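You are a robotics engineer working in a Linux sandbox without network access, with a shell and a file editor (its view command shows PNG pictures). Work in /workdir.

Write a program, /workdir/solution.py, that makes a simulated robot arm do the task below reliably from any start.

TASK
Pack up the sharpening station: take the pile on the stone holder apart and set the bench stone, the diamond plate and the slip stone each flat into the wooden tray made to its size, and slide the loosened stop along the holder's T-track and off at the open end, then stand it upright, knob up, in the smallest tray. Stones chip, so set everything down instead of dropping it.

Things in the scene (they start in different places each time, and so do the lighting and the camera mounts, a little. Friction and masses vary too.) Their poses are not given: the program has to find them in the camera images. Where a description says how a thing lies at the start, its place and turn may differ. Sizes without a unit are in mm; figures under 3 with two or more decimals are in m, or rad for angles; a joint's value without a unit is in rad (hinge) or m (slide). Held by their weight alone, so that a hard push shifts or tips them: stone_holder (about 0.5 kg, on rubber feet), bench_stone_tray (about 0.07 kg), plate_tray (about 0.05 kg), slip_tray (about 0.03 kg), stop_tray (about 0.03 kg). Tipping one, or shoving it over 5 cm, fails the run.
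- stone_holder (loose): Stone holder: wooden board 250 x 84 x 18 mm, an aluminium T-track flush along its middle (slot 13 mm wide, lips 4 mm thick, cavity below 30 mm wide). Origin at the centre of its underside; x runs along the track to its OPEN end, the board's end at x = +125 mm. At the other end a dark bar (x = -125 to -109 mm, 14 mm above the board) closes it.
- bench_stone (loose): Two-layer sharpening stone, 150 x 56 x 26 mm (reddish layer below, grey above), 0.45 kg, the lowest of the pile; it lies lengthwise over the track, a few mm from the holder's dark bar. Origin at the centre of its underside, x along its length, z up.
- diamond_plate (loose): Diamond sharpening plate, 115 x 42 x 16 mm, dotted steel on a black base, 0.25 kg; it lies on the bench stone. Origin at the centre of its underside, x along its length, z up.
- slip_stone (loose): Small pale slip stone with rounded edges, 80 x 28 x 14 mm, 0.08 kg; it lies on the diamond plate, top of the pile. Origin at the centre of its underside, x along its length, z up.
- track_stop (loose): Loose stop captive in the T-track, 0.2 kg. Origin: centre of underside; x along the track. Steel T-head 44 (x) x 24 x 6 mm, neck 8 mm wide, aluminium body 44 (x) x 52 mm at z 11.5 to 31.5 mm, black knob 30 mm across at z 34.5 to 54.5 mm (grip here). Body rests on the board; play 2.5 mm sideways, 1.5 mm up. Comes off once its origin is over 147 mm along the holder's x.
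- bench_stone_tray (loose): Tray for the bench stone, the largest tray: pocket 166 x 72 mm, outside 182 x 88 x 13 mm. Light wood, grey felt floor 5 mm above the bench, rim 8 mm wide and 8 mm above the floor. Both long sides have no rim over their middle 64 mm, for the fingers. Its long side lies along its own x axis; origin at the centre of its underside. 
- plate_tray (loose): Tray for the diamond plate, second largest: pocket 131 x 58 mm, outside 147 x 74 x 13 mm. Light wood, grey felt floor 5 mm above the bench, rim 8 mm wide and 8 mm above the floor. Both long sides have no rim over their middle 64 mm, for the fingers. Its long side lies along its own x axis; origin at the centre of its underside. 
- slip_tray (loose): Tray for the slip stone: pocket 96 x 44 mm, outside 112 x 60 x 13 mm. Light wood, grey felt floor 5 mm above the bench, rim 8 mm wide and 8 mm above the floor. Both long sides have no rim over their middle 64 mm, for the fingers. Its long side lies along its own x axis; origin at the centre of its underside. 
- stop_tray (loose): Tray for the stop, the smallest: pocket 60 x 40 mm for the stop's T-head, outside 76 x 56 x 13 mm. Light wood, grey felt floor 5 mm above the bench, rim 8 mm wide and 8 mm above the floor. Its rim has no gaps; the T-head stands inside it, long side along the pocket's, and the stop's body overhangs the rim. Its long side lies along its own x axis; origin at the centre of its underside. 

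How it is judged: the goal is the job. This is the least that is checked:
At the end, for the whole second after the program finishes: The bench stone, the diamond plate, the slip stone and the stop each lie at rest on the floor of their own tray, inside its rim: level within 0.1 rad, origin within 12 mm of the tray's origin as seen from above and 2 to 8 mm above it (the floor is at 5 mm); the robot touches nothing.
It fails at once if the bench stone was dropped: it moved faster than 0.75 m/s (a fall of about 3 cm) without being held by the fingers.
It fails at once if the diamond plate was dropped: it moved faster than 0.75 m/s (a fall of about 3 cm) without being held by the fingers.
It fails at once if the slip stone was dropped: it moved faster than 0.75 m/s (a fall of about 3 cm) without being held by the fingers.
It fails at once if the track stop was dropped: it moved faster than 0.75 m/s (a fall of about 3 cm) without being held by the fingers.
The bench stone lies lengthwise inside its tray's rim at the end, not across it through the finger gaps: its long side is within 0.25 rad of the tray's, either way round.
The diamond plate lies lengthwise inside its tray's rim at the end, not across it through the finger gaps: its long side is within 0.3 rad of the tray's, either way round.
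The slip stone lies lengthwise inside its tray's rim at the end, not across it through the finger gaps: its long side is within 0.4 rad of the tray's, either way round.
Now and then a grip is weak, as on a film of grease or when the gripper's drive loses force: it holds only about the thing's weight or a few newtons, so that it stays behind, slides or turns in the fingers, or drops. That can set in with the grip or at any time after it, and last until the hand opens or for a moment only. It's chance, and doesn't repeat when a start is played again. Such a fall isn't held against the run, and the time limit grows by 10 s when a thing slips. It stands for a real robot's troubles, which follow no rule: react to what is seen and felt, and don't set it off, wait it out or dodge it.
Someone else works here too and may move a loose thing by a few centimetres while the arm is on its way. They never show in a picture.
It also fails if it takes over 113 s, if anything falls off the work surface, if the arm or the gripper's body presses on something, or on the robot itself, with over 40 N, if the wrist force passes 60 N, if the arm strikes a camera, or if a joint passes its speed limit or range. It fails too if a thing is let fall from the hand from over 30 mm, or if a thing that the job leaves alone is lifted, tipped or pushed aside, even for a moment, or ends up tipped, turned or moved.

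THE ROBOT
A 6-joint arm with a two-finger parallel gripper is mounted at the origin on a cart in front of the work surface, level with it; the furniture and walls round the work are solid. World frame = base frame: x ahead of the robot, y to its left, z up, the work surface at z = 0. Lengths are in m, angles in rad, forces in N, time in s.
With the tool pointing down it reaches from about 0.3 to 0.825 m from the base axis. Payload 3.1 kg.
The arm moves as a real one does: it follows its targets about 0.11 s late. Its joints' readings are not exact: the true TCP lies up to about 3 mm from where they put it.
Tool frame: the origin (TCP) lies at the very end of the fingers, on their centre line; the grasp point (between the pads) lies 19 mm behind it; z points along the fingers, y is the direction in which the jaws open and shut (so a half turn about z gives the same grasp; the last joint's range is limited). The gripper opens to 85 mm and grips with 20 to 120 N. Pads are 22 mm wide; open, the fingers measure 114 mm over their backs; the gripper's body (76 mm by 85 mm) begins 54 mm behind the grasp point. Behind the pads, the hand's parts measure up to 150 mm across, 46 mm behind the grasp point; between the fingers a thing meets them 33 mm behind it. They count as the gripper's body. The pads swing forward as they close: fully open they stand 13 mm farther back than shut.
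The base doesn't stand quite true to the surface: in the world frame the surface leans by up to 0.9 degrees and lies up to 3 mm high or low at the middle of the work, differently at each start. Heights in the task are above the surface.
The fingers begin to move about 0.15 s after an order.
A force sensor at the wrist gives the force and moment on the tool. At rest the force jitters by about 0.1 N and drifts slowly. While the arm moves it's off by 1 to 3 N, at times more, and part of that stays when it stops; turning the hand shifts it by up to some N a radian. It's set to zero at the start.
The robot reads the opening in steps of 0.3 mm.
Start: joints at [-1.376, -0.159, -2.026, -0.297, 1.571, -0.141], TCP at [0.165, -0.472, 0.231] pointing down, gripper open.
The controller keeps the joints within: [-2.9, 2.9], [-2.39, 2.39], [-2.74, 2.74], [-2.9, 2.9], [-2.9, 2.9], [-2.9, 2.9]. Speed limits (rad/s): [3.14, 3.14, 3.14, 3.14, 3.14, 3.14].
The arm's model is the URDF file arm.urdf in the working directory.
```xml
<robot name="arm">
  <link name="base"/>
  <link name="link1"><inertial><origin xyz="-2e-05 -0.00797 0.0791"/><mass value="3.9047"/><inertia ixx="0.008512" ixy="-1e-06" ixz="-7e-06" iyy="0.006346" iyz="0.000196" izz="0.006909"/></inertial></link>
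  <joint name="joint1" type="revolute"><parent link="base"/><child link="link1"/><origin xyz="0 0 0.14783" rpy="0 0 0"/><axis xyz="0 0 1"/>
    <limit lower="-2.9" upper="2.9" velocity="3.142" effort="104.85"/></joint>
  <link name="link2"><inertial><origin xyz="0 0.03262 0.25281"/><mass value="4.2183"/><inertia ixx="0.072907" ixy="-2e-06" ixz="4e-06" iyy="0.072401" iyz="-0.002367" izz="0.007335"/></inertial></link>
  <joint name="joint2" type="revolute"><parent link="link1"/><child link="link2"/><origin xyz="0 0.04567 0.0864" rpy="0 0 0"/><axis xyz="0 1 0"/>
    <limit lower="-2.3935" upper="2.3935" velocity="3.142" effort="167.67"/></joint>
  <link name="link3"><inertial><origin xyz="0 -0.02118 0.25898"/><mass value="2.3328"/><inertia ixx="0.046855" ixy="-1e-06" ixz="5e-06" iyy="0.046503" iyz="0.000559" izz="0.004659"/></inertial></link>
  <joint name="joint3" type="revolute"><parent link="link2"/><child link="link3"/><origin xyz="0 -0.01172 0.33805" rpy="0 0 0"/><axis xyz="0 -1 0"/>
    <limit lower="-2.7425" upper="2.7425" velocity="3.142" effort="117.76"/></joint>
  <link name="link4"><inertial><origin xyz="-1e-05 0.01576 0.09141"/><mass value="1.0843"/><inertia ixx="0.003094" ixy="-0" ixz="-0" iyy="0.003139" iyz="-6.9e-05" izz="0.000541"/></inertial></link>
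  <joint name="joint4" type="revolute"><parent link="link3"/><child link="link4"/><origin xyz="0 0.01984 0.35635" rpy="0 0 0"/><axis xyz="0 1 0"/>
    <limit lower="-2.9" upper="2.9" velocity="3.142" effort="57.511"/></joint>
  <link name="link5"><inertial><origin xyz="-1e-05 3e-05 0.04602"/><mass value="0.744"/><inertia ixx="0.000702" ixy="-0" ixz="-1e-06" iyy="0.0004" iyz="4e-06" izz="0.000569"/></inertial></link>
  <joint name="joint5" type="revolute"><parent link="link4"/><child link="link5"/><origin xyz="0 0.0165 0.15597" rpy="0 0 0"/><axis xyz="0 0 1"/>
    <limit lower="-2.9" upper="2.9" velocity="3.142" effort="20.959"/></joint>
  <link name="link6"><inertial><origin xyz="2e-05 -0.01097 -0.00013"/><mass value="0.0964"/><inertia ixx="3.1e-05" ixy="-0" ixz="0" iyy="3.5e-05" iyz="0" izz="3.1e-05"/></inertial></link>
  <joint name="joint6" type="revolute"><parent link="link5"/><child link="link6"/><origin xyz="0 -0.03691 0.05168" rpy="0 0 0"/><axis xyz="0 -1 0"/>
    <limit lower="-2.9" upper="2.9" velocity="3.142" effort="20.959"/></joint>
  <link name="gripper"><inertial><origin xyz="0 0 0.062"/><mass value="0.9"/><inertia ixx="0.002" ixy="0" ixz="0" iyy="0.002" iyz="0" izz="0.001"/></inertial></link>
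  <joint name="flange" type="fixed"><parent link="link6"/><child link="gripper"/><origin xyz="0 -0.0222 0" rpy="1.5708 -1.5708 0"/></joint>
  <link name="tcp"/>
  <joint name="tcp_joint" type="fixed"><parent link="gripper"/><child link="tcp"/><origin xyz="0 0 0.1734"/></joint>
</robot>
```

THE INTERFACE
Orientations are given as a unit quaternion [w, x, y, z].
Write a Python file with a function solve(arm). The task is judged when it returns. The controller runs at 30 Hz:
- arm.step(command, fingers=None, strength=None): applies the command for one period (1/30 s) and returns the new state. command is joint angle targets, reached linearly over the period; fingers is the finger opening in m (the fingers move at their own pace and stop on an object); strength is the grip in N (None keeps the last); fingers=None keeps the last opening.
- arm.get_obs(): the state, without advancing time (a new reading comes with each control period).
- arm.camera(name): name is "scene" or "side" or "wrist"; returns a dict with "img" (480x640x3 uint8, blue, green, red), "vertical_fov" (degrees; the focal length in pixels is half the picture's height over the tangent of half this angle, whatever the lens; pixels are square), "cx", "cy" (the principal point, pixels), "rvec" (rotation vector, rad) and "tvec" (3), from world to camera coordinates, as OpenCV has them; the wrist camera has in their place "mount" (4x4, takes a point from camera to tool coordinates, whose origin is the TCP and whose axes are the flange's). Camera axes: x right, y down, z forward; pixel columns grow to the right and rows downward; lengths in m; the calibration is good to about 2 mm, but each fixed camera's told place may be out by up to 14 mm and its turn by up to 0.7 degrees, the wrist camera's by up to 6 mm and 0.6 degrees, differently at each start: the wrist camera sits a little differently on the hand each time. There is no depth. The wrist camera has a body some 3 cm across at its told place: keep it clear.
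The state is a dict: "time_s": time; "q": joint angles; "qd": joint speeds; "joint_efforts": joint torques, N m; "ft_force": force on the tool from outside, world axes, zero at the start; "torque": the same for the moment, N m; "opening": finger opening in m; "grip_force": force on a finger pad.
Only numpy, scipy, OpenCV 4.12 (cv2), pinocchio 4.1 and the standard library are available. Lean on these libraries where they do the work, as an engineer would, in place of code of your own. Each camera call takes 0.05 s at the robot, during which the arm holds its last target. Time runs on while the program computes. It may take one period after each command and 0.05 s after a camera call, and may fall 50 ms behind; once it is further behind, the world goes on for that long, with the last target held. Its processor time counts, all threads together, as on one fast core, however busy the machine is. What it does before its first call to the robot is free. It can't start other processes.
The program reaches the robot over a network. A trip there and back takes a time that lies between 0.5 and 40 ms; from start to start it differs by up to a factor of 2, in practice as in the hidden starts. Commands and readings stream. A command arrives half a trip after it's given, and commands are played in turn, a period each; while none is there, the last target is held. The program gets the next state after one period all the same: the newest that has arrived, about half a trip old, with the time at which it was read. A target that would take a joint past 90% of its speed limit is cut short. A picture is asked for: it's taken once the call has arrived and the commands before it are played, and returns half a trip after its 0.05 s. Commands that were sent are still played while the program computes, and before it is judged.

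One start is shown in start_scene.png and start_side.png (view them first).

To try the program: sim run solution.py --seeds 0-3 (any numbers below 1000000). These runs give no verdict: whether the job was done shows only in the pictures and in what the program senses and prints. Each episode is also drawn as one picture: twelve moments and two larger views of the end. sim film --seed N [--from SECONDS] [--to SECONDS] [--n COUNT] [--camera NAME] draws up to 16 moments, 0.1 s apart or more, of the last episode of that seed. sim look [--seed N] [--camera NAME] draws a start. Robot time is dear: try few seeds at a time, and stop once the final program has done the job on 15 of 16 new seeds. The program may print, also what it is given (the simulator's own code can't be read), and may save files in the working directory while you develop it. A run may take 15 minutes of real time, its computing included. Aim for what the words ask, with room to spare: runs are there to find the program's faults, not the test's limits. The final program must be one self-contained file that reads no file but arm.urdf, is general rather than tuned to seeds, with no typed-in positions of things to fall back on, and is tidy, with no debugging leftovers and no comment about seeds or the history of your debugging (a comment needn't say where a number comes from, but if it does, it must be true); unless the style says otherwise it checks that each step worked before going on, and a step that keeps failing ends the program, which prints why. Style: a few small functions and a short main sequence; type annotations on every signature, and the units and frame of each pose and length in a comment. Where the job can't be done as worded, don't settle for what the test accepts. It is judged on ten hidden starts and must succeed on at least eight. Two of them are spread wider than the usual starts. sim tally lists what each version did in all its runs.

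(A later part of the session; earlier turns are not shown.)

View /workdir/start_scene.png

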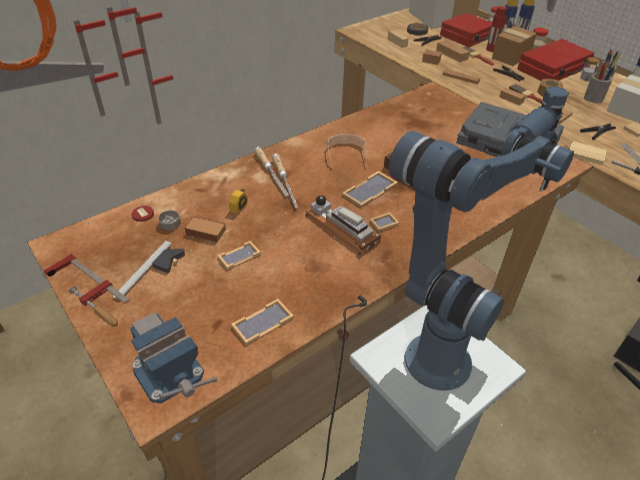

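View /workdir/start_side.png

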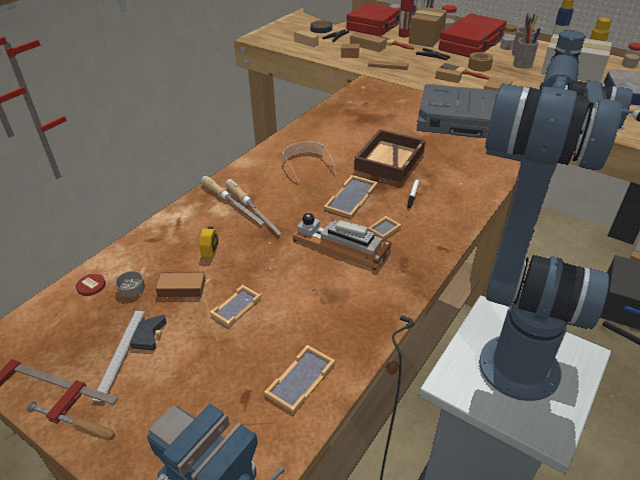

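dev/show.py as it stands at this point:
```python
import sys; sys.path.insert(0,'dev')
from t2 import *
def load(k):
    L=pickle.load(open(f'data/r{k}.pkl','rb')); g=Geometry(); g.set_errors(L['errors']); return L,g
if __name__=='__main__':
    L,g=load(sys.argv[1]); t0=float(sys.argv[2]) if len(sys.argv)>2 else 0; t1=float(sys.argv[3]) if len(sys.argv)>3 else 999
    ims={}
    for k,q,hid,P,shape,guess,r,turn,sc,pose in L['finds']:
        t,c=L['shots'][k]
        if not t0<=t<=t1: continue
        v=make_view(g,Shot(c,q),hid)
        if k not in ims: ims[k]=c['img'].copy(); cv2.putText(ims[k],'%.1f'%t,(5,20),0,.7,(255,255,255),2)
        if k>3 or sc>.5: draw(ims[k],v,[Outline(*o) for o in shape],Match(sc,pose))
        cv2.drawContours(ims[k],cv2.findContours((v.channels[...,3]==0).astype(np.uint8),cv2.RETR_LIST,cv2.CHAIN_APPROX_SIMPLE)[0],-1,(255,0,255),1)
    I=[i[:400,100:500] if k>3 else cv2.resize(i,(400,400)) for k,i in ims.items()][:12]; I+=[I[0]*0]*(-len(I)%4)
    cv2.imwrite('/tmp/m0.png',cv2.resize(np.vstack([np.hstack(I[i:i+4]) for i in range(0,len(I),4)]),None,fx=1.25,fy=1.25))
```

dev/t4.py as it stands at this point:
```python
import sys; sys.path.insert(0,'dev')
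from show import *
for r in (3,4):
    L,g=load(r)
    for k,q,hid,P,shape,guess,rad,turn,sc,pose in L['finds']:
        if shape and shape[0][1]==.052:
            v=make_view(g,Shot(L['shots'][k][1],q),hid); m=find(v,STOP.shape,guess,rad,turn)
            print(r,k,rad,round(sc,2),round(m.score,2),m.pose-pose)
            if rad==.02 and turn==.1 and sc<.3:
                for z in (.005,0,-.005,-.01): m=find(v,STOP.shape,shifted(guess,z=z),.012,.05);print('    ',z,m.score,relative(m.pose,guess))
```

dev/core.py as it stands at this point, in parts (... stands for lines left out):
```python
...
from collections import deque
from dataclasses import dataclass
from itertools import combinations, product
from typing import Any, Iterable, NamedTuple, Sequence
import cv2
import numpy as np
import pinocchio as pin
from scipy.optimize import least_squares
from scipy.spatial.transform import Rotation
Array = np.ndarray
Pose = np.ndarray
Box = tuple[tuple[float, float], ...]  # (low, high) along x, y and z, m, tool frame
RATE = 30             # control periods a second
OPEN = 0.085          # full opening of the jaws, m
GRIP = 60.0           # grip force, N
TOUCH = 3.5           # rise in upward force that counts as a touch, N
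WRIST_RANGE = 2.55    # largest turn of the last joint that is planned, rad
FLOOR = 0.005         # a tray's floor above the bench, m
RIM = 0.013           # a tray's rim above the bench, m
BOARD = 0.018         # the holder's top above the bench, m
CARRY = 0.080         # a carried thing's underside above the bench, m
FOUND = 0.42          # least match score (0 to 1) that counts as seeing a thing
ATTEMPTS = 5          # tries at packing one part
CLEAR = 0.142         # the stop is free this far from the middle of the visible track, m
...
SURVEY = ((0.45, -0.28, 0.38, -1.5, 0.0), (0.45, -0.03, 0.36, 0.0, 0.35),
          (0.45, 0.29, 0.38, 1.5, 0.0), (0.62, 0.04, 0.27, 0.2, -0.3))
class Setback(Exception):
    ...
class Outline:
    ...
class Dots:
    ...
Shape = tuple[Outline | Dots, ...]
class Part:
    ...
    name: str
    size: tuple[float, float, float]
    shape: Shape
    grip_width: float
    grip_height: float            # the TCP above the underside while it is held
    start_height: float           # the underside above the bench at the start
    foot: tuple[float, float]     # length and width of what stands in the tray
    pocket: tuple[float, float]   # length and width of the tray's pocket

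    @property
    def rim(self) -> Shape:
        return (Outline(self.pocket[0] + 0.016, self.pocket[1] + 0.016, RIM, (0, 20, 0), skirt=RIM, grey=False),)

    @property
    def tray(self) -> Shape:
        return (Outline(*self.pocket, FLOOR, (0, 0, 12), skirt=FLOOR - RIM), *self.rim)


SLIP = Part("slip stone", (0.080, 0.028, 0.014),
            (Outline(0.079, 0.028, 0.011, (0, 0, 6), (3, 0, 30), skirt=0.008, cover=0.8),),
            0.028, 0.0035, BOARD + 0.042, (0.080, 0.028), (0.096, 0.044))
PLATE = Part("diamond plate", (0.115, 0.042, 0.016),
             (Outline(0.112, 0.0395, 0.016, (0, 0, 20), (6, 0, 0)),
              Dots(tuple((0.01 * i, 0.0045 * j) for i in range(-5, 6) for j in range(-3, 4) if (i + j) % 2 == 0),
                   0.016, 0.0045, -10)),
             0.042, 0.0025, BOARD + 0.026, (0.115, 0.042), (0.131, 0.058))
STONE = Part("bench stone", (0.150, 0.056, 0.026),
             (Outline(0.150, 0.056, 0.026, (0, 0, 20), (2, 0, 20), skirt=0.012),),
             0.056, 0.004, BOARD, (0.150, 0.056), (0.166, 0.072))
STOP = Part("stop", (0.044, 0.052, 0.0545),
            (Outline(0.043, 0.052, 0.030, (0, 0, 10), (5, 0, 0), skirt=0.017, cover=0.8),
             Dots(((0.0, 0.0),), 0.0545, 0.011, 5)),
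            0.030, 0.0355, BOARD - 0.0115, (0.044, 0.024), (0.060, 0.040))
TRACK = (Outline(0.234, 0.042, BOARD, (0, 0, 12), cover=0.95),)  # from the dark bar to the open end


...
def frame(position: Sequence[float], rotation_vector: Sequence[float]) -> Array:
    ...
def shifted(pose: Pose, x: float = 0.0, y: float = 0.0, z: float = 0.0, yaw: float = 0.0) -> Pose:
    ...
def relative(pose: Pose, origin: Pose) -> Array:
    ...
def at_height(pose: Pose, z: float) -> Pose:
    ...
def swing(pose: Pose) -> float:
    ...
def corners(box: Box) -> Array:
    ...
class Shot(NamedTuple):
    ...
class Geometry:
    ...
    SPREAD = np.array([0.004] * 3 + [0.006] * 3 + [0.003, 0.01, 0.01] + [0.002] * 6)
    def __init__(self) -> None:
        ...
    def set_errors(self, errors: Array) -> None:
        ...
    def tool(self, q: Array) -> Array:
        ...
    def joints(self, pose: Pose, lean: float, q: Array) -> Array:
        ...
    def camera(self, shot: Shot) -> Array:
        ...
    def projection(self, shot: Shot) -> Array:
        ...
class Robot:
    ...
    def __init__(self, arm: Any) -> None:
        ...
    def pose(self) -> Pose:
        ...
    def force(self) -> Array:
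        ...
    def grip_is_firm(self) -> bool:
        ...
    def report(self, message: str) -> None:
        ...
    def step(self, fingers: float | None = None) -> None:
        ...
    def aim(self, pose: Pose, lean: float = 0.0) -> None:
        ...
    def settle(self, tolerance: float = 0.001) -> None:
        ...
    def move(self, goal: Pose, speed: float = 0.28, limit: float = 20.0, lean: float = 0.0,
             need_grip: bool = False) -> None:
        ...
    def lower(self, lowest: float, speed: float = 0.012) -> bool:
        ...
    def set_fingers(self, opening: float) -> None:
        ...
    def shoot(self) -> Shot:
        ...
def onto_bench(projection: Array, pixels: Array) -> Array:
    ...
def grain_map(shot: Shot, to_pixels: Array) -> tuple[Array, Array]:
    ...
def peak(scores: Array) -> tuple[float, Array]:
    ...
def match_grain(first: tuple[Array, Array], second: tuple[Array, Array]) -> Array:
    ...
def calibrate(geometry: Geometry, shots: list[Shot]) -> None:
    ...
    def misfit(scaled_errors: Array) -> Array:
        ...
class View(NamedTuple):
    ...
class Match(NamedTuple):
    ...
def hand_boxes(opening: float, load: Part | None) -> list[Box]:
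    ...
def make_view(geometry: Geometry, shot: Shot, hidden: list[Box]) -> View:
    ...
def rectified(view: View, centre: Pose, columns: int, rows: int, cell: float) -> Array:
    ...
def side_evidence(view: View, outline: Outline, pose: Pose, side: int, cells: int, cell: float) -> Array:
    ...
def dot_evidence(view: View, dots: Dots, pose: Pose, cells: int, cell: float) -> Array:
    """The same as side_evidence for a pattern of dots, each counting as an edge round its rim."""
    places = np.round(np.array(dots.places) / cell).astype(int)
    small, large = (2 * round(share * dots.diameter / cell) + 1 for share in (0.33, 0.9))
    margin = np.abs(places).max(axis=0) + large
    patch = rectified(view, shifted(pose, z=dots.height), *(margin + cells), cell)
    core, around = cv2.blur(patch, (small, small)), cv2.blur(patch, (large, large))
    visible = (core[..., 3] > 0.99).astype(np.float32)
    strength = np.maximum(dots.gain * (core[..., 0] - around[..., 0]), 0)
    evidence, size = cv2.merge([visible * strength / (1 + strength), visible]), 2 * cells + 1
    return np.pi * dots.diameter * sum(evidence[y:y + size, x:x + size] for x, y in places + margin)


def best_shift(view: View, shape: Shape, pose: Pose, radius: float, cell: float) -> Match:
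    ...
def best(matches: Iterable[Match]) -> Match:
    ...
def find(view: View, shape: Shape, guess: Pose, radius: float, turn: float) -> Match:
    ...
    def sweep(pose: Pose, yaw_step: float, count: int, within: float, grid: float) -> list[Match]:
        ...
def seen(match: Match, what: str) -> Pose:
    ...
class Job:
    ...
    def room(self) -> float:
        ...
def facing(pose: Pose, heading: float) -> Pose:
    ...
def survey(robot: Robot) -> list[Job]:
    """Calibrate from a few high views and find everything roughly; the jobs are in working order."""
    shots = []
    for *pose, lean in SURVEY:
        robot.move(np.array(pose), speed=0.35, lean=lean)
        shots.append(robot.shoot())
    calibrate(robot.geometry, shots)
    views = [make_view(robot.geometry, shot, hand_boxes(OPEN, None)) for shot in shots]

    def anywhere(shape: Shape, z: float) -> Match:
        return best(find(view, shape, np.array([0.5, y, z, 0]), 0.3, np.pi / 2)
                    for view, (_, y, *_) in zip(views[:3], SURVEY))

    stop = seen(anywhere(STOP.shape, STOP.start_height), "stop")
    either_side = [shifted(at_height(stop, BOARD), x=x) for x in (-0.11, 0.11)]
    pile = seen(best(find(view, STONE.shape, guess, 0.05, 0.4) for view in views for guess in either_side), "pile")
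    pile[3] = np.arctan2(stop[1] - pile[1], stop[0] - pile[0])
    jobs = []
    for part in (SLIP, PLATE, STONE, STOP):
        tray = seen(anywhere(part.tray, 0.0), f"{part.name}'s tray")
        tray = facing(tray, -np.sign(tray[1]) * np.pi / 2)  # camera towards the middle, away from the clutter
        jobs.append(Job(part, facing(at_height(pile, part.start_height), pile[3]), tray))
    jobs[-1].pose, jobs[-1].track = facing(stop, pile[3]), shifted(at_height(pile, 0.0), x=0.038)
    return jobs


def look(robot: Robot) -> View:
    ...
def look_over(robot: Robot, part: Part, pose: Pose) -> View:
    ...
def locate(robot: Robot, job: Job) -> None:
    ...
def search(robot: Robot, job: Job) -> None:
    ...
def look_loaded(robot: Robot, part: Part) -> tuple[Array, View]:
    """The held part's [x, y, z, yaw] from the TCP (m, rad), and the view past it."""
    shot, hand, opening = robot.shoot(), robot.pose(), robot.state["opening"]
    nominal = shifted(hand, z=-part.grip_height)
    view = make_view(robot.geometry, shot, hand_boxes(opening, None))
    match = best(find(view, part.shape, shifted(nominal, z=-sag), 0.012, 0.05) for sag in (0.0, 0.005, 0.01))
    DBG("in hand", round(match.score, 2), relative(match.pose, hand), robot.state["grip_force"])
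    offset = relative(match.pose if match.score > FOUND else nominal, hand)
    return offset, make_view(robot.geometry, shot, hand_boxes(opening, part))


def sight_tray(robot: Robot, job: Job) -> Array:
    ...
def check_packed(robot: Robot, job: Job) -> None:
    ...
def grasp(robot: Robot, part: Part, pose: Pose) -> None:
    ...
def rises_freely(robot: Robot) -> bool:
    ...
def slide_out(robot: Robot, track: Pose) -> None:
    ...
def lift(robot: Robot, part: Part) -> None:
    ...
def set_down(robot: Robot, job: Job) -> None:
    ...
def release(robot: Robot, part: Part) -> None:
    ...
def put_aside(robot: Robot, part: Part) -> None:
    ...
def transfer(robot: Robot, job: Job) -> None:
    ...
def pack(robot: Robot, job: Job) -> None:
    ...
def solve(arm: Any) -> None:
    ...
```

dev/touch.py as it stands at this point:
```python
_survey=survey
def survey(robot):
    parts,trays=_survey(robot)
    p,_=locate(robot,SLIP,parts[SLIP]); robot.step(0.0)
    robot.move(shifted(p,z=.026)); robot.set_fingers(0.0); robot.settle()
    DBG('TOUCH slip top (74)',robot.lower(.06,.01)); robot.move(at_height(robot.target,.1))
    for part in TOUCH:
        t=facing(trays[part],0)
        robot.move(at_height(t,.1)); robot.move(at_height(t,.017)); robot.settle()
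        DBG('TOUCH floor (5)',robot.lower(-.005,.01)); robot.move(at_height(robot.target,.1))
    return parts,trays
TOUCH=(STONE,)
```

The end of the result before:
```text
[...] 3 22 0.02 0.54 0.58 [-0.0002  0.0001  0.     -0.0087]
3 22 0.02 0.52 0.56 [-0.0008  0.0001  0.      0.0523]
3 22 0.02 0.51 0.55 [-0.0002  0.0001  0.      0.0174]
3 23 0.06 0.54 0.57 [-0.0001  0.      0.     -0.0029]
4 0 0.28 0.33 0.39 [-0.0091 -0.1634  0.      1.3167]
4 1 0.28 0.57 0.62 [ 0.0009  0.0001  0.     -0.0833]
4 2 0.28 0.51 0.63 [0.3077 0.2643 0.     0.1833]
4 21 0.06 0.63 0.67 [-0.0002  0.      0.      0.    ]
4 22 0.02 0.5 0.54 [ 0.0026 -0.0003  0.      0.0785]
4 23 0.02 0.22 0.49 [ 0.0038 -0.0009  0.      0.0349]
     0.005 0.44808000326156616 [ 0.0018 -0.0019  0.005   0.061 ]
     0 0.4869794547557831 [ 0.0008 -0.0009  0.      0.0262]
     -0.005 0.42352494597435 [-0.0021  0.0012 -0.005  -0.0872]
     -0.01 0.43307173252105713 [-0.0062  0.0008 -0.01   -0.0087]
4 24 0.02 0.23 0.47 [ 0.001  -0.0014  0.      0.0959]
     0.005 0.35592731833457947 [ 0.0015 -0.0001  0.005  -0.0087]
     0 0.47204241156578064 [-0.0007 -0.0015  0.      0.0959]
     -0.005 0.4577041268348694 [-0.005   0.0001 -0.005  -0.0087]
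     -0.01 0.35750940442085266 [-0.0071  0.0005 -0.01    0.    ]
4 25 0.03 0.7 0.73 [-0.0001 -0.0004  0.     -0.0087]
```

```bash
cd /workdir; cat > dev/t4.py <<'E'
import sys; sys.path.insert(0,'dev')
from show import *
ims=[]
for r in (3,4):
    L,g=load(r)
    for k,q,hid,P,shape,guess,rad,turn,sc,pose in L['finds']:
        if shape and shape[0][1]==.052 and (k<3 or (r==4 and k>20)):
            v=make_view(g,Shot(L['shots'][k][1],q),hid); m=find(v,STOP.shape,guess,rad,turn)
            print(r,k,rad,round(sc,2),round(m.score,2),m.pose,pose)
            if k in(23,24): m.pose[3]=guess[3]
            prof(v,STOP.shape,m.pose);e=dot_evidence(v,STOP.shape[1],m.pose,0,.0005);print(e[...,0]/e[...,1])
            im=L['shots'][k][1]['img'].copy()
            if k==2: draw(im,v,STOP.shape,m);ims.append(im)
            if k in(23,24): im=cv2.resize(im[200:360,200:413],(640,480),interpolation=cv2.INTER_CUBIC);ims.append(im)
cv2.imwrite('/tmp/m0.png',np.vstack([np.hstack(ims[:2]),np.hstack(ims[2:])]))
E
python3 dev/t4.py
```

View /tmp/m0.png

```text
3 0 0.28 0.62 0.54 [ 0.6106 -0.084   0.0065  0.0167] [ 0.6152 -0.0836  0.0065 -0.2   ]
      0.043 0.43(0.44@-1.0 v18) 0.69(0.70@+1.0 v27) 0.25(0.48@-5.0 v41) 0.65(0.65@+0.0 v34)
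[[0.7848]]
3 1 0.28 0.52 0.56 [ 0.6157 -0.0858  0.0065 -0.25  ] [ 0.6153 -0.0858  0.0065 -0.25  ]
      0.043 0.09(0.11@+5.0 v41) 0.77(0.77@+0.0 v34) 0.65(0.69@-1.0 v41) 0.75(0.75@-0.5 v34)
[[0.6922]]
3 2 0.28 0.27 0.56 [ 0.8619  0.289   0.0065 -0.9167] [0.419  0.4936 0.0065 1.1   ]
      0.043 0.52(0.59@+2.0 v34) 0.41(0.59@+2.0 v12) 0.30(0.46@+5.0 v41) 0.65(0.66@+0.5 v34)
[[0.8477]]
4 0 0.28 0.33 0.39 [ 0.4993 -0.4671  0.0065  1.25  ] [ 0.5084 -0.3037  0.0065 -0.0667]
      0.043 0.19(0.19@+0.5 v41) 0.28(0.28@+0.5 v34) 0.00(0.44@-5.0 v0) 0.26(0.33@+4.5 v15)
[[0.8556]]
4 1 0.28 0.57 0.62 [ 0.6889  0.0187  0.0065 -0.1333] [ 0.688   0.0187  0.0065 -0.05  ]
      0.043 0.28(0.61@+5.0 v41) 0.80(0.80@-0.5 v34) 0.70(0.77@-1.5 v41) 0.80(0.81@-1.0 v34)
[[0.6772]]
4 2 0.28 0.51 0.63 [ 0.843   0.296   0.0065 -0.6333] [ 0.5353  0.0317  0.0065 -0.8167]
      0.043 0.73(0.73@-0.5 v37) 0.61(0.66@-2.0 v28) 0.60(0.62@+1.0 v41) 0.61(0.61@+0.0 v34)
[[0.6682]]
4 21 0.06 0.63 0.67 [ 0.681   0.019   0.0065 -0.1547] [ 0.6813  0.019   0.0065 -0.1547]
      0.043 0.66(0.67@-0.5 v41) 0.80(0.80@+0.0 v34) 0.37(0.43@-1.0 v41) 0.80(0.80@+0.0 v34)
[[0.8127]]
4 22 0.02 0.5 0.54 [ 0.6835  0.0187  0.0065 -0.0911] [ 0.6808  0.019   0.0065 -0.1696]
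      0.043 0.25(0.29@-5.0 v41) 0.74(0.74@+0.0 v34) 0.33(0.34@-0.5 v41) 0.77(0.77@+0.0 v34)
[[0.7695]]
4 23 0.02 0.22 0.49 [ 0.7568  0.0077  0.0071 -0.1086] [ 0.753   0.0086  0.0071 -0.1435]
      0.043 0.35(0.38@+1.0 v41) 0.59(0.59@+0.0 v5) 0.17(0.40@+4.0 v19) 0.60(0.61@-0.5 v5)
[[0.6901]]
4 24 0.02 0.23 0.47 [ 0.507  -0.3355  0.0814  1.5865] [ 0.506  -0.3341  0.0814  1.4906]
      0.043 0.23(0.37@+2.0 v41) 0.34(0.53@+1.0 v4) 0.16(0.38@+3.5 v20) 0.00(0.53@-1.0 v4)
[[0.7364]]
4 25 0.03 0.7 0.73 [ 0.5101 -0.3034  0.005   1.4738] [ 0.5102 -0.3031  0.005   1.4825]
      0.043 0.58(0.58@-0.5 v41) 0.78(0.78@+0.0 v34) 0.73(0.75@-0.5 v41) 0.78(0.78@+0.0 v34)
[[0.8159]]
```

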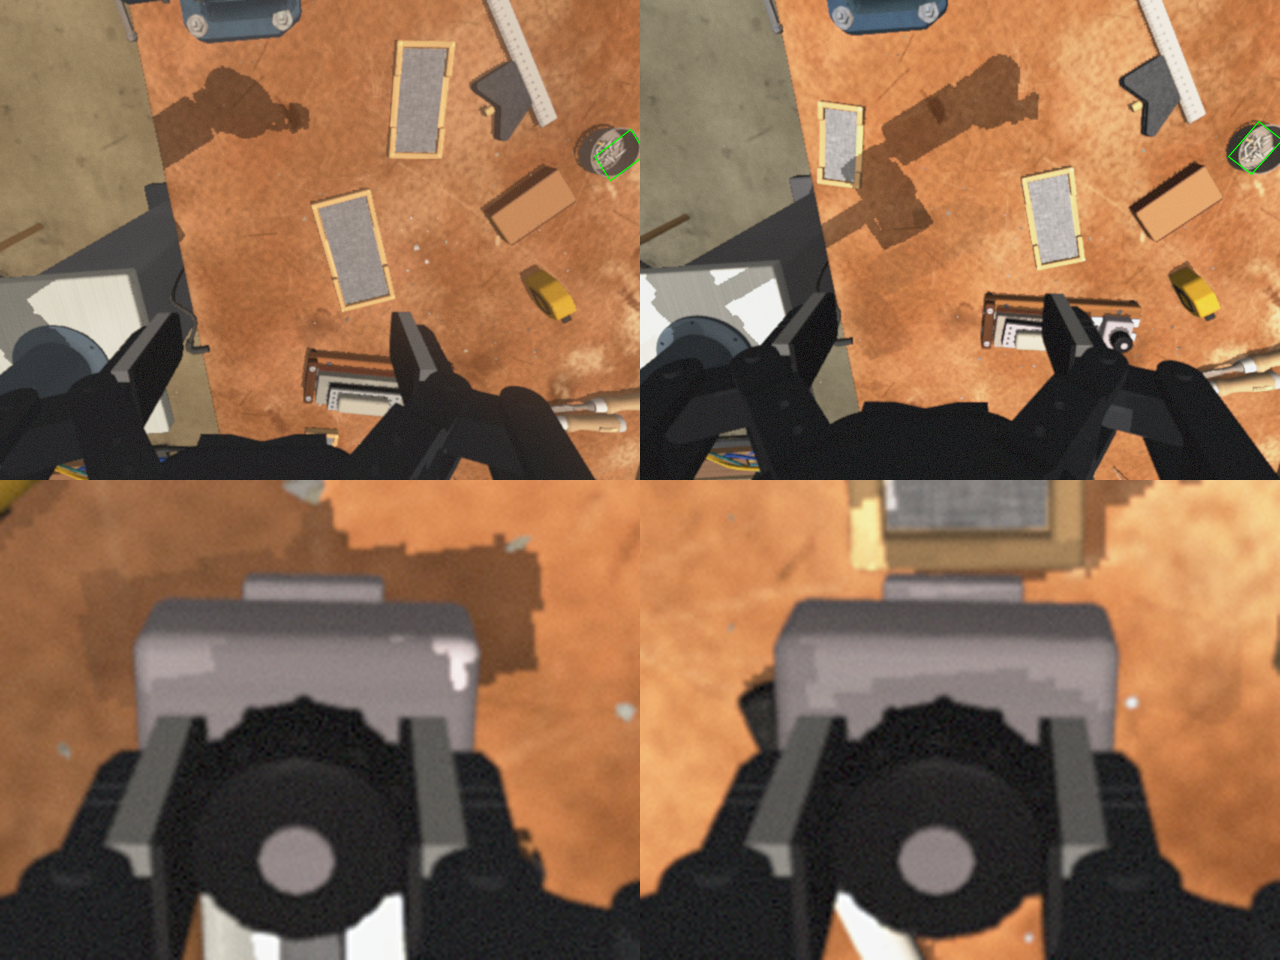

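```bash
cd /workdir; python3 - <<'E'
s=open('dev/core.py').read()
def rep(a,b):
    global s
    assert a in s,a
    s=s.replace(a,b)
rep("(5, 0, 0), skirt=0.017, cover=0.8)","(5, 0, 0), cover=0.8)")
rep("Dots(((0.0, 0.0),), 0.0545, 0.011, 5))","Dots(((0.0, 0.0),), 0.0545, 0.010, 5),\n             Outline(0.029, 0.029, 0.052, (4, 0, 0), skirt=0.017, cover=0.4, grey=False))")
rep("(0.044, 0.024), (0.060, 0.040))","(0.044, 0.024), (0.060, 0.040), shown_in_hand=2)")
rep("""the tray's pocket

""","""the tray's pocket
    shown_in_hand: int | None = None  # the fingers hide all but this many features of the shape

""")
rep("share in (0.33, 0.9)","share in (0.42, 0.9)")
rep("""    match = best(find(view, part.shape, shifted(nominal, z=-sag), 0.012, 0.05) for sag in (0.0, 0.005, 0.01))
""","""    match = best(find(view, part.shape[:part.shown_in_hand], shifted(nominal, z=-sag), 0.012, 0.05)
                 for sag in (0.0, 0.005, 0.01))
""")
a=s.index("    def anywhere(");b=s.index("    pile[3] =")
s=s[:a]+'''    def candidates(shape: Shape, z: float) -> list[Match]:
        """The best match in each of the right, middle and left views."""
        return [find(view, shape, np.array([0.5, y, z, 0]), 0.3, np.pi / 2)
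                for view, (_, y, *_) in zip(views[:3], SURVEY)]

    def pile_behind(stop: Match) -> Match:
        """The bench stone, in line with the stop."""
        return best(find(view, STONE.shape, shifted(at_height(stop.pose, BOARD), x=x), 0.05, 0.4)
                    for view in views[1::2] for x in (-0.11, 0.11))

    pairs = [(stop, pile_behind(stop)) for stop in candidates(STOP.shape, STOP.start_height)]
    stop, pile = map(seen, max(pairs, key=lambda pair: pair[0].score * pair[1].score), ("stop", "pile"))
'''+s[b:]
rep("seen(anywhere(part.tray, 0.0),","seen(best(candidates(part.tray, 0.0)),")
open('dev/core.py','w').write(s)
E
sed -i 's/m=find(v,STOP.shape,guess,rad,turn)/S=STOP.shape[:2 if k in(23,24) else 3];m=find(v,S,guess,rad,turn)/; s/            if k in(23,24): m.pose\[3\]=guess\[3\]/            if k in(23,24): print([(round(n.score,2),relative(n.pose,guess)) for n in [find(v,S,shifted(guess,z=z),.012,.05) for z in (.005,0,-.005,-.01)]])/' dev/t4.py; python3 dev/t4.py
```

```text
3 0 0.28 0.62 0.56 [ 0.6094 -0.0848  0.0065  0.7167] [ 0.6152 -0.0836  0.0065 -0.2   ]
      0.043 0.44(0.46@+0.5 v13) 0.63(0.67@+1.5 v34) 0.47(0.49@+1.0 v41) 0.45(0.46@+0.5 v34)
      0.029 0.00(0.00@-5.0 v0) 0.60(0.69@-2.5 v11) 0.58(0.70@-4.5 v11) 0.72(0.72@-0.5 v11)
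[[0.6999]]
3 1 0.28 0.52 0.58 [ 0.6126 -0.085   0.0065 -0.2167] [ 0.6153 -0.0858  0.0065 -0.25  ]
      0.043 0.08(0.12@-5.0 v41) 0.77(0.77@+0.0 v34) 0.70(0.70@+0.0 v41) 0.76(0.76@-0.5 v34)
      0.029 0.54(0.55@-0.5 v11) 0.65(0.65@+0.5 v11) 0.57(0.58@-1.0 v11) 0.65(0.65@+0.0 v11)
[[0.7477]]
3 2 0.28 0.27 0.31 [ 0.8547  0.3009  0.0065 -0.6333] [0.419  0.4936 0.0065 1.1   ]
      0.043 0.10(0.44@-5.0 v36) 0.51(0.58@-2.0 v27) 0.42(0.58@+5.0 v41) 0.28(0.35@+5.0 v34)
      0.029 0.41(0.42@-0.5 v3) 0.30(0.46@-2.5 v1) 0.23(0.24@-0.5 v11) 0.27(0.27@+0.0 v11)
[[0.3218]]
4 0 0.28 0.33 0.29 [ 0.6543 -0.4548  0.0065 -0.95  ] [ 0.5084 -0.3037  0.0065 -0.0667]
      0.043 0.05(0.14@-3.5 v3) 0.01(0.17@-5.0 v34) 0.00(0.10@-5.0 v41) 0.30(0.33@-4.0 v12)
      0.029 0.00(0.00@-5.0 v0) 0.63(0.65@+1.0 v11) 0.42(0.49@-5.0 v11) 0.42(0.42@-1.5 v6)
[[0.7988]]
4 1 0.28 0.57 0.65 [ 0.6854  0.0191  0.0065 -0.0833] [ 0.688   0.0187  0.0065 -0.05  ]
      0.043 0.26(0.35@+2.5 v41) 0.79(0.79@+0.0 v34) 0.74(0.76@+1.0 v41) 0.79(0.80@+1.0 v34)
      0.029 0.63(0.69@-2.0 v11) 0.67(0.70@-1.0 v11) 0.72(0.72@-0.5 v11) 0.71(0.72@-0.5 v11)
[[0.803]]
4 2 0.28 0.51 0.37 [0.5172 0.0538 0.0065 0.7167] [ 0.5353  0.0317  0.0065 -0.8167]
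      0.043 0.47(0.50@-5.0 v41) 0.41(0.44@+1.5 v34) 0.35(0.40@+4.5 v41) 0.34(0.45@-4.5 v34)
      0.029 0.50(0.52@-1.0 v11) 0.45(0.66@-3.5 v11) 0.11(0.31@+5.0 v11) 0.45(0.45@+0.0 v11)
[[0.3531]]
4 21 0.06 0.63 0.66 [ 0.6815  0.0189  0.0065 -0.1547] [ 0.6813  0.019   0.0065 -0.1547]
      0.043 0.68(0.68@+0.0 v41) 0.80(0.80@+0.0 v34) 0.42(0.43@-0.5 v41) 0.80(0.80@+0.0 v34)
      0.029 0.68(0.68@+0.0 v11) 0.63(0.63@+0.0 v11) 0.53(0.60@-0.5 v11) 0.66(0.66@+0.0 v11)
[[0.7916]]
4 22 0.02 0.5 0.59 [ 0.6814  0.0188  0.0065 -0.1522] [ 0.6808  0.019   0.0065 -0.1696]
      0.043 0.60(0.60@+0.0 v41) 0.79(0.79@+0.0 v34) 0.23(0.32@-3.5 v41) 0.79(0.79@-0.5 v34)
      0.029 0.46(0.70@-1.5 v11) 0.54(0.57@+0.5 v11) 0.68(0.68@+0.0 v11) 0.57(0.57@+0.0 v11)
[[0.8024]]
4 23 0.02 0.22 0.53 [ 0.7541  0.0085  0.0071 -0.1435] [ 0.753   0.0086  0.0071 -0.1435]
[(0.46, array([ 0.0005, -0.0008,  0.005 , -0.0087])), (0.53, array([-0.002 , -0.0005,  0.    , -0.0087])), (0.5, array([-0.0041,  0.0007, -0.005 , -0.0087])), (0.45, array([-0.0061,  0.0006, -0.01  ,  0.0087]))]
      0.043 0.48(0.48@+0.0 v41) 0.49(0.49@+0.0 v3) 0.26(0.40@+1.0 v20) 0.46(0.46@+0.0 v2)
      0.029 0.13(0.61@-2.0 v11) 0.00(0.03@-5.0 v0) 0.00(0.06@-4.5 v0) 0.00(0.00@-5.0 v0)
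[[0.7934]]
4 24 0.02 0.23 0.53 [ 0.5055 -0.3371  0.0814  1.4819] [ 0.506  -0.3341  0.0814  1.4906]
[(0.39, array([-0.0008, -0.0003,  0.005 , -0.0087])), (0.53, array([-0.0025, -0.0001,  0.    , -0.0087])), (0.47, array([-0.0045, -0.    , -0.005 ,  0.    ])), (0.35, array([-0.0068,  0.0005, -0.01  ,  0.    ]))]
      0.043 0.50(0.50@+0.0 v41) 0.46(0.46@+0.0 v3) 0.27(0.38@+2.0 v20) 0.44(0.44@+0.0 v2)
      0.029 0.14(0.61@-2.0 v11) 0.00(0.03@-5.0 v0) 0.00(0.07@-4.5 v0) 0.00(0.00@-5.0 v0)
[[0.7948]]
4 25 0.03 0.7 0.7 [ 0.5102 -0.3029  0.005   1.4738] [ 0.5102 -0.3031  0.005   1.4825]
      0.043 0.58(0.60@-0.5 v41) 0.78(0.78@+0.0 v34) 0.75(0.75@+0.0 v41) 0.78(0.78@+0.0 v34)
      0.029 0.67(0.68@-0.5 v11) 0.68(0.68@-0.5 v11) 0.61(0.65@-0.5 v11) 0.66(0.66@+0.0 v11)
[[0.7957]]
```

```bash
cd /workdir; sed -i 's/"""The best match in each of the right, middle and left views."""/"""The best match in each view, on the part of the bench under it."""/; s/zip(views\[:3\], SURVEY)/zip(views, SURVEY)/' dev/core.py
cat > dev/touch.py <<'E'
_survey=survey
def survey(robot):
    jobs=_survey(robot)
    locate(robot,jobs[0]); robot.step(0.0)
    robot.move(shifted(jobs[0].pose,z=.024)); robot.settle(); robot.lower(.06,.01)
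    DBG('TOUCH slip top (74)',robot.target[2]); robot.move(at_height(robot.target,.1))
    return jobs
E
cat dev/core.py dev/touch.py dev/wrap.py > dev/run.py; sim run dev/run.py --seeds 10-13 | grep -v "seen .*tray 0.[678]\|moved \[.0.000"
```

```text
seed 10: ran (72.3 s, 6.98 s of it while the program computed)
  peaks (forces smoothed over 0.04 s; joint_speed as a share of its limit): {'wrist_N': 13.52, 'joint_speed': 0.73}
  printed:
    cal 340 0.13 [ 4.1 -2.2 -3.2 -0.   2.5  7.4  0.4  5.5 10.8  0.   1.9 -1.   0.1 -1.8  0.3]
       7.0 seen stop 0.63 [ 0.5983 -0.0355  0.0065 -0.25  ]
       7.0 seen pile 0.79 [ 0.4928 -0.007   0.018  -0.265 ]
       14.4 seen slip stone 0.7 [ 0.4937 -0.0036  0.06   -0.1878]
       16.9 TOUCH slip top (74) 0.07478983881752417
       18.3 seen slip stone 0.7 [ 0.4922 -0.0032  0.06   -0.1878]
       19.4 seen slip stone 0.65 [ 0.4912 -0.0032  0.06   -0.1736]
       19.4 moved [-0.001  -0.0002  0.      0.0142]
       21.2 grip 0.026334 61.68210983276367 [ 0.4489 -1.5071  2.0054]
       23.9 in hand 0.55 [-0.0012 -0.0005 -0.0035  0.019 ] 61.29104018211365
       23.9 tray 0.65 [-0.0007  0.0011  0.     -0.0039]
       26.8 early 0.0001365588356845547
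       28.4 seen slip stone 0.77 [ 0.3314 -0.2654  0.005   1.4397]
       28.4 packed [ 0.0003  0.0002  0.005  -0.0285]
     28.5 s  the slip stone is in its tray, 7 mm clear of the rim
       30.7 seen diamond plate 0.71 [ 0.4918 -0.0043  0.044  -0.2906]
       31.9 seen diamond plate 0.68 [ 0.4919 -0.0043  0.044  -0.2939]
       33.8 grip 0.040014 63.154921531677246 [ 0.3631 -1.5627  3.8278]
       36.4 in hand 0.73 [ 0.0006 -0.0005 -0.0025  0.01  ] 62.59393930435181
       36.4 tray 0.62 [-0.0018 -0.      0.     -0.0029]
       39.1 early 0.0003258762110230117
       40.7 seen diamond plate's tray 0.5 [ 0.6279  0.2704  0.     -1.5347]
       40.7 seen diamond plate 0.68 [ 0.6293  0.272   0.005  -1.5447]
       40.7 packed [-0.0015  0.0014  0.005  -0.01  ]
     40.8 s  the diamond plate is in its tray, 6 mm clear of the rim
       42.8 seen bench stone 0.79 [ 0.492  -0.0073  0.018  -0.2613]
       44.1 seen bench stone 0.72 [ 0.4926 -0.0075  0.018  -0.2613]
       46.5 grip 0.054720000000000005 66.47063881158829 [-0.0548 -2.0407  3.1778]
       49.7 in hand 0.78 [ 0.0006 -0.0008 -0.004   0.0075] 65.47004118561745
       49.7 tray 0.71 [-0.0001 -0.      0.     -0.009 ]
       52.6 early 0.00024232394800803754
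       54.1 seen bench stone 0.69 [ 0.4672  0.3408  0.005  -1.4157]
       54.1 packed [-0.0009  0.002   0.005  -0.0275]
     54.2 s  the bench stone is in its tray, 4 mm clear of the rim
       56.4 seen stop 0.61 [ 0.5974 -0.0351  0.0065 -0.2674]
       56.4 seen track 0.66 [ 0.5295 -0.0159  0.     -0.2814]
       57.7 seen stop 0.55 [ 0.5973 -0.0352  0.0065 -0.2727]
       57.7 moved [-0.     -0.0001  0.      0.0087]
       59.9 grip 0.028044000000000003 59.96458411216736 [ 0.4194 -1.3639  2.1474]
       62.1 in hand 0.51 [-0.0001 -0.0002 -0.0355  0.0087] 59.50958490371704
       63.0 weigh -0.07470434908409329
       66.1 in hand 0.47 [-0.0003 -0.0001 -0.0355  0.0087] 59.53089773654938
       66.1 tray 0.67 [-0.0007  0.0004  0.      0.    ]
       69.2 early 2.7983541932063982e-05
       70.8 seen stop 0.65 [ 0.5262 -0.1713  0.005   1.4336]
       70.8 packed [-0.0004 -0.0011  0.005   0.0087]
     70.9 s  the stop is in its tray, 7 mm clear of the rim
    log 7
seed 11: ran (74.49 s, 6.74 s of it while the program computed)
  peaks (forces smoothed over 0.04 s; joint_speed as a share of its limit): {'wrist_N': 11.54, 'joint_speed': 0.75}
  printed:
    cal 450 0.12 [-0.6 -3.7 -3.5  0.9 -8.   0.2 -2.4 -5.  -7.3 -0.   0.3  0.3  1.  -0.1  0.1]
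       7.0 seen stop 0.68 [ 0.6695  0.016   0.0065 -0.25  ]
       7.0 seen pile 0.81 [ 0.5526  0.0587  0.018  -0.3525]
       14.1 seen slip stone 0.65 [ 0.5626  0.0542  0.06   -0.2836]
       16.9 TOUCH slip top (74) 0.07450855843854849
       18.3 seen slip stone 0.65 [ 0.5608  0.0542  0.06   -0.2836]
       19.4 seen slip stone 0.58 [ 0.5602  0.0542  0.06   -0.2789]
       21.1 grip 0.026334 61.46689295768738 [0.718  0.4374 1.8962]
       24.6 in hand 0.52 [-0.0005  0.0007 -0.0035 -0.019 ] 61.17670297622681
       24.6 tray 0.63 [-0.002   0.0008  0.     -0.0156]
       27.5 early 0.0004535353528800877
       29.1 seen slip stone's tray 0.59 [ 0.2849 -0.3543  0.      1.484 ]
       29.1 seen slip stone 0.71 [ 0.2852 -0.3538  0.005   1.4887]
       29.1 packed [ 0.0006 -0.0002  0.005   0.0047]
     29.2 s  the slip stone is in its tray, 7 mm clear of the rim
       31.8 seen diamond plate 0.76 [ 0.5598  0.0568  0.044  -0.3534]
       33.2 seen diamond plate 0.69 [ 0.5604  0.0566  0.044  -0.3501]
       33.2 moved [0.0006 0.     0.     0.0033]
       35.1 grip 0.040014 63.094825744628906 [1.5919 0.2053 3.5418]
       37.9 in hand 0.74 [ 0.0004  0.     -0.0025  0.0033] 62.556763887405396
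       37.9 tray 0.67 [-0.0004 -0.0006  0.     -0.0143]
       41.1 early 0.0005329557994345818
       42.6 seen diamond plate 0.73 [ 0.3575  0.3064  0.005  -1.4679]
       42.6 packed [-0.0013  0.0007  0.005  -0.0134]
     42.7 s  the diamond plate is in its tray, 6 mm clear of the rim
       44.6 seen bench stone 0.78 [ 0.5526  0.0585  0.018  -0.3526]
       45.7 seen bench stone 0.75 [ 0.5533  0.0582  0.018  -0.3551]
       48.0 grip 0.054720000000000005 66.71477437019348 [1.5086 0.9898 1.8253]
       51.0 in hand 0.75 [-0.0004  0.0002 -0.009   0.0025] 73.08587305247784
       51.0 tray 0.7 [-0.001  -0.0001  0.      0.0045]
       54.0 early -0.0013527589808148104
       55.6 seen bench stone 0.64 [ 0.5481 -0.2036  0.005   1.5568]
       55.6 packed [ 0.0005  0.0001  0.005  -0.005 ]
     55.7 s  the bench stone is in its tray, 7 mm clear of the rim
       57.9 seen stop 0.62 [ 0.6677  0.0158  0.0065 -0.3372]
       57.9 seen track 0.68 [ 0.5893  0.0431  0.     -0.3325]
       59.5 seen stop 0.61 [ 0.6675  0.0155  0.0065 -0.3499]
       59.5 moved [-0.     -0.0003  0.     -0.0174]
       61.6 grip 0.027702 60.96283793449402 [0.9432 0.4179 1.9393]
       63.6 in hand 0.55 [ 0.0002  0.0006 -0.0355  0.    ] 60.611053705215454
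       64.5 weigh -0.049247666131564394
       68.2 in hand 0.52 [-0.0001  0.0004 -0.0355  0.0087] 60.58889150619507
       68.2 tray 0.7 [ 0.0001 -0.0013  0.      0.    ]
       71.4 early 0.0002861119827878844
       73.0 seen stop 0.69 [ 0.456   0.3447  0.005  -1.7227]
       73.0 packed [-0.001  -0.0003  0.005   0.0087]
     73.1 s  the stop is in its tray, 7 mm clear of the rim
    log 8
seed 12: ran (72.12 s, 7.44 s of it while the program computed)
  peaks (forces smoothed over 0.04 s; joint_speed as a share of its limit): {'wrist_N': 11.28, 'joint_speed': 0.73}
  printed:
    cal 350 0.1 [  0.2   1.    3.7   0.5   4.2   1.5   1.1  -7.5 -11.2  -0.    0.2  -0.3   0.3  -1.2   0.1]
       7.1 seen stop 0.69 [ 0.6789  0.0949  0.0065 -0.1333]
       7.1 seen pile 0.8 [ 0.5608  0.0971  0.018  -0.0608]
       14.8 seen slip stone 0.59 [ 0.5596  0.0979  0.06   -0.0666]
       17.2 TOUCH slip top (74) 0.07488170850175467
       18.6 seen slip stone 0.59 [ 0.5579  0.0978  0.06   -0.0713]
       19.6 seen slip stone 0.47 [ 0.557   0.0977  0.06   -0.0666]
       21.4 grip 0.026334 61.580833196640015 [ 0.1122 -0.5863  1.3236]
       24.3 in hand 0.5 [-0.0008  0.0009 -0.0035 -0.038 ] 61.305259466171265
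       24.3 tray 0.67 [-0.001   0.001   0.     -0.0156]
       27.1 early 0.0001852112677578309
       28.8 seen slip stone 0.7 [ 0.439  -0.2611  0.005   1.6617]
       28.8 packed [ 0.0001 -0.0009  0.005   0.0285]
     28.9 s  the slip stone is in its tray, 6 mm clear of the rim
       31.0 seen diamond plate 0.71 [ 0.5674  0.099   0.044  -0.0559]
       32.3 seen diamond plate 0.69 [ 0.5676  0.0989  0.044  -0.0559]
       34.2 grip 0.040014 63.25373411178589 [ 0.8689 -0.5356  2.9592]
       36.4 in hand 0.78 [-0.0007 -0.0003 -0.0025 -0.0033] 62.760246992111206
       36.4 tray 0.66 [-0.0002 -0.001   0.     -0.0029]
       39.2 early 0.0004660722607272511
       40.7 seen diamond plate 0.72 [ 0.5471  0.3156  0.005  -1.4244]
       40.7 packed [0.0002 0.0013 0.005  0.0033]
     40.8 s  the diamond plate is in its tray, 7 mm clear of the rim
       42.7 seen bench stone 0.79 [ 0.5607  0.0972  0.018  -0.0616]
       43.8 seen bench stone 0.71 [ 0.5608  0.0972  0.018  -0.0616]
       43.8 moved [ 0. -0.  0.  0.]
       46.1 grip 0.054720000000000005 66.37361481785774 [ 0.5438 -1.198  -1.1303]
       49.0 in hand 0.74 [ 0.0008 -0.0003 -0.004   0.0025] 65.76344579458237
       49.0 tray 0.71 [-0.0004  0.0006  0.      0.0023]
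       51.8 early 0.00011402584485896428
       53.4 seen bench stone 0.65 [ 0.6419 -0.1811  0.005   1.7197]
       53.4 packed [-0.0009  0.0001  0.005  -0.0025]
     53.5 s  the bench stone is in its tray, 7 mm clear of the rim
       55.8 seen stop 0.64 [ 0.6786  0.0949  0.0065 -0.0461]
       55.8 seen track 0.66 [ 0.6005  0.097   0.     -0.0415]
       57.3 seen stop 0.59 [ 0.6785  0.0946  0.0065 -0.0502]
       57.3 moved [-0.     -0.0003  0.     -0.0087]
       59.5 grip 0.028044000000000003 59.985748529434204 [ 0.511  -0.712   1.9718]
       61.6 in hand 0.59 [-0.0013 -0.0007 -0.0355  0.0349] 59.620601534843445
       62.5 weigh -0.04415180999457702
       65.9 in hand 0.56 [ 0.0003  0.0001 -0.0355  0.    ] 59.631988406181335
       65.9 tray 0.75 [ 0.0002 -0.0007  0.     -0.0063]
       69.0 early 0.00016750027680226265
       70.6 seen stop 0.71 [ 0.3822  0.222   0.005  -1.4938]
       70.6 packed [-0.0004 -0.0006  0.005   0.0087]
     70.7 s  the stop is in its tray, 7 mm clear of the rim
    log 6
seed 13: ran (40.46 s, 6.5 s of it while the program computed)
  peaks (forces smoothed over 0.04 s; joint_speed as a share of its limit): {'wrist_N': 40.13, 'joint_speed': 0.7}; upsets: ['bench_stone_tray was moved 32 mm at 15.1 s']
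  printed:
    cal 297 0.1 [-1.6 -1.5  2.4 -6.3 -5.9  1.7 -0.1  4.   7.8 -0.1  0.7 -0.3  0.4 -1.2  0.2]
       7.1 seen stop 0.63 [ 0.5943 -0.0777  0.0065 -0.2833]
       7.1 seen pile 0.77 [ 0.4802 -0.0378  0.018  -0.3383]
       14.4 seen slip stone 0.53 [ 0.4798 -0.0357  0.06   -0.3079]
       17.0 TOUCH slip top (74) 0.0746783621285674
       18.4 seen slip stone 0.53 [ 0.4777 -0.0351  0.06   -0.3079]
       19.5 seen slip stone 0.41 [ 0.4772 -0.0349  0.06   -0.3079]
     19.6 s  slip stone: the slip stone was not seen (best score 0.41)
       21.3 seen slip stone 0.54 [ 0.4781 -0.0353  0.06   -0.3071]
       22.5 seen slip stone 0.54 [ 0.4779 -0.0352  0.06   -0.3024]
       23.1 seen slip stone 0.54 [ 0.4779 -0.0352  0.06   -0.3071]
       24.2 seen slip stone 0.4 [ 0.4771 -0.0349  0.06   -0.3119]
     24.3 s  slip stone: the slip stone was not seen (best score 0.40)
       25.9 seen slip stone 0.54 [ 0.478  -0.0353  0.06   -0.3059]
       27.2 seen slip stone 0.53 [ 0.4779 -0.0352  0.06   -0.3107]
       27.7 seen slip stone 0.53 [ 0.4779 -0.0352  0.06   -0.3107]
       28.9 seen slip stone 0.41 [ 0.4774 -0.035   0.06   -0.3107]
     29.0 s  slip stone: the slip stone was not seen (best score 0.41)
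       30.7 seen slip stone 0.53 [ 0.478  -0.0352  0.06   -0.3105]
       31.9 seen slip stone 0.53 [ 0.4779 -0.0352  0.06   -0.3105]
       32.5 seen slip stone 0.54 [ 0.4779 -0.0353  0.06   -0.3057]
       33.6 seen slip stone 0.41 [ 0.4773 -0.0349  0.06   -0.3105]
     33.7 s  slip stone: the slip stone was not seen (best score 0.41)
       35.4 seen slip stone 0.49 [ 0.3942 -0.0456  0.06    1.299 ]
       37.1 seen slip stone 0.42 [ 0.4232 -0.0162  0.     -1.7239]
       38.2 seen slip stone 0.5 [ 0.4245 -0.0038  0.     -1.8805]
     39.1 s  slip stone: the hand met something on its way
     39.1 s  giving up: the slip stone was not packed in 5 attempts
    log 5
seed 10 drawn, picture: /workdir/pics/film_10_10.png
seed 11 drawn, picture: /workdir/pics/film_10_11.png
seed 12 drawn, picture: /workdir/pics/film_10_12.png
seed 13 drawn, picture: /workdir/pics/film_10_13.png
4 run
```

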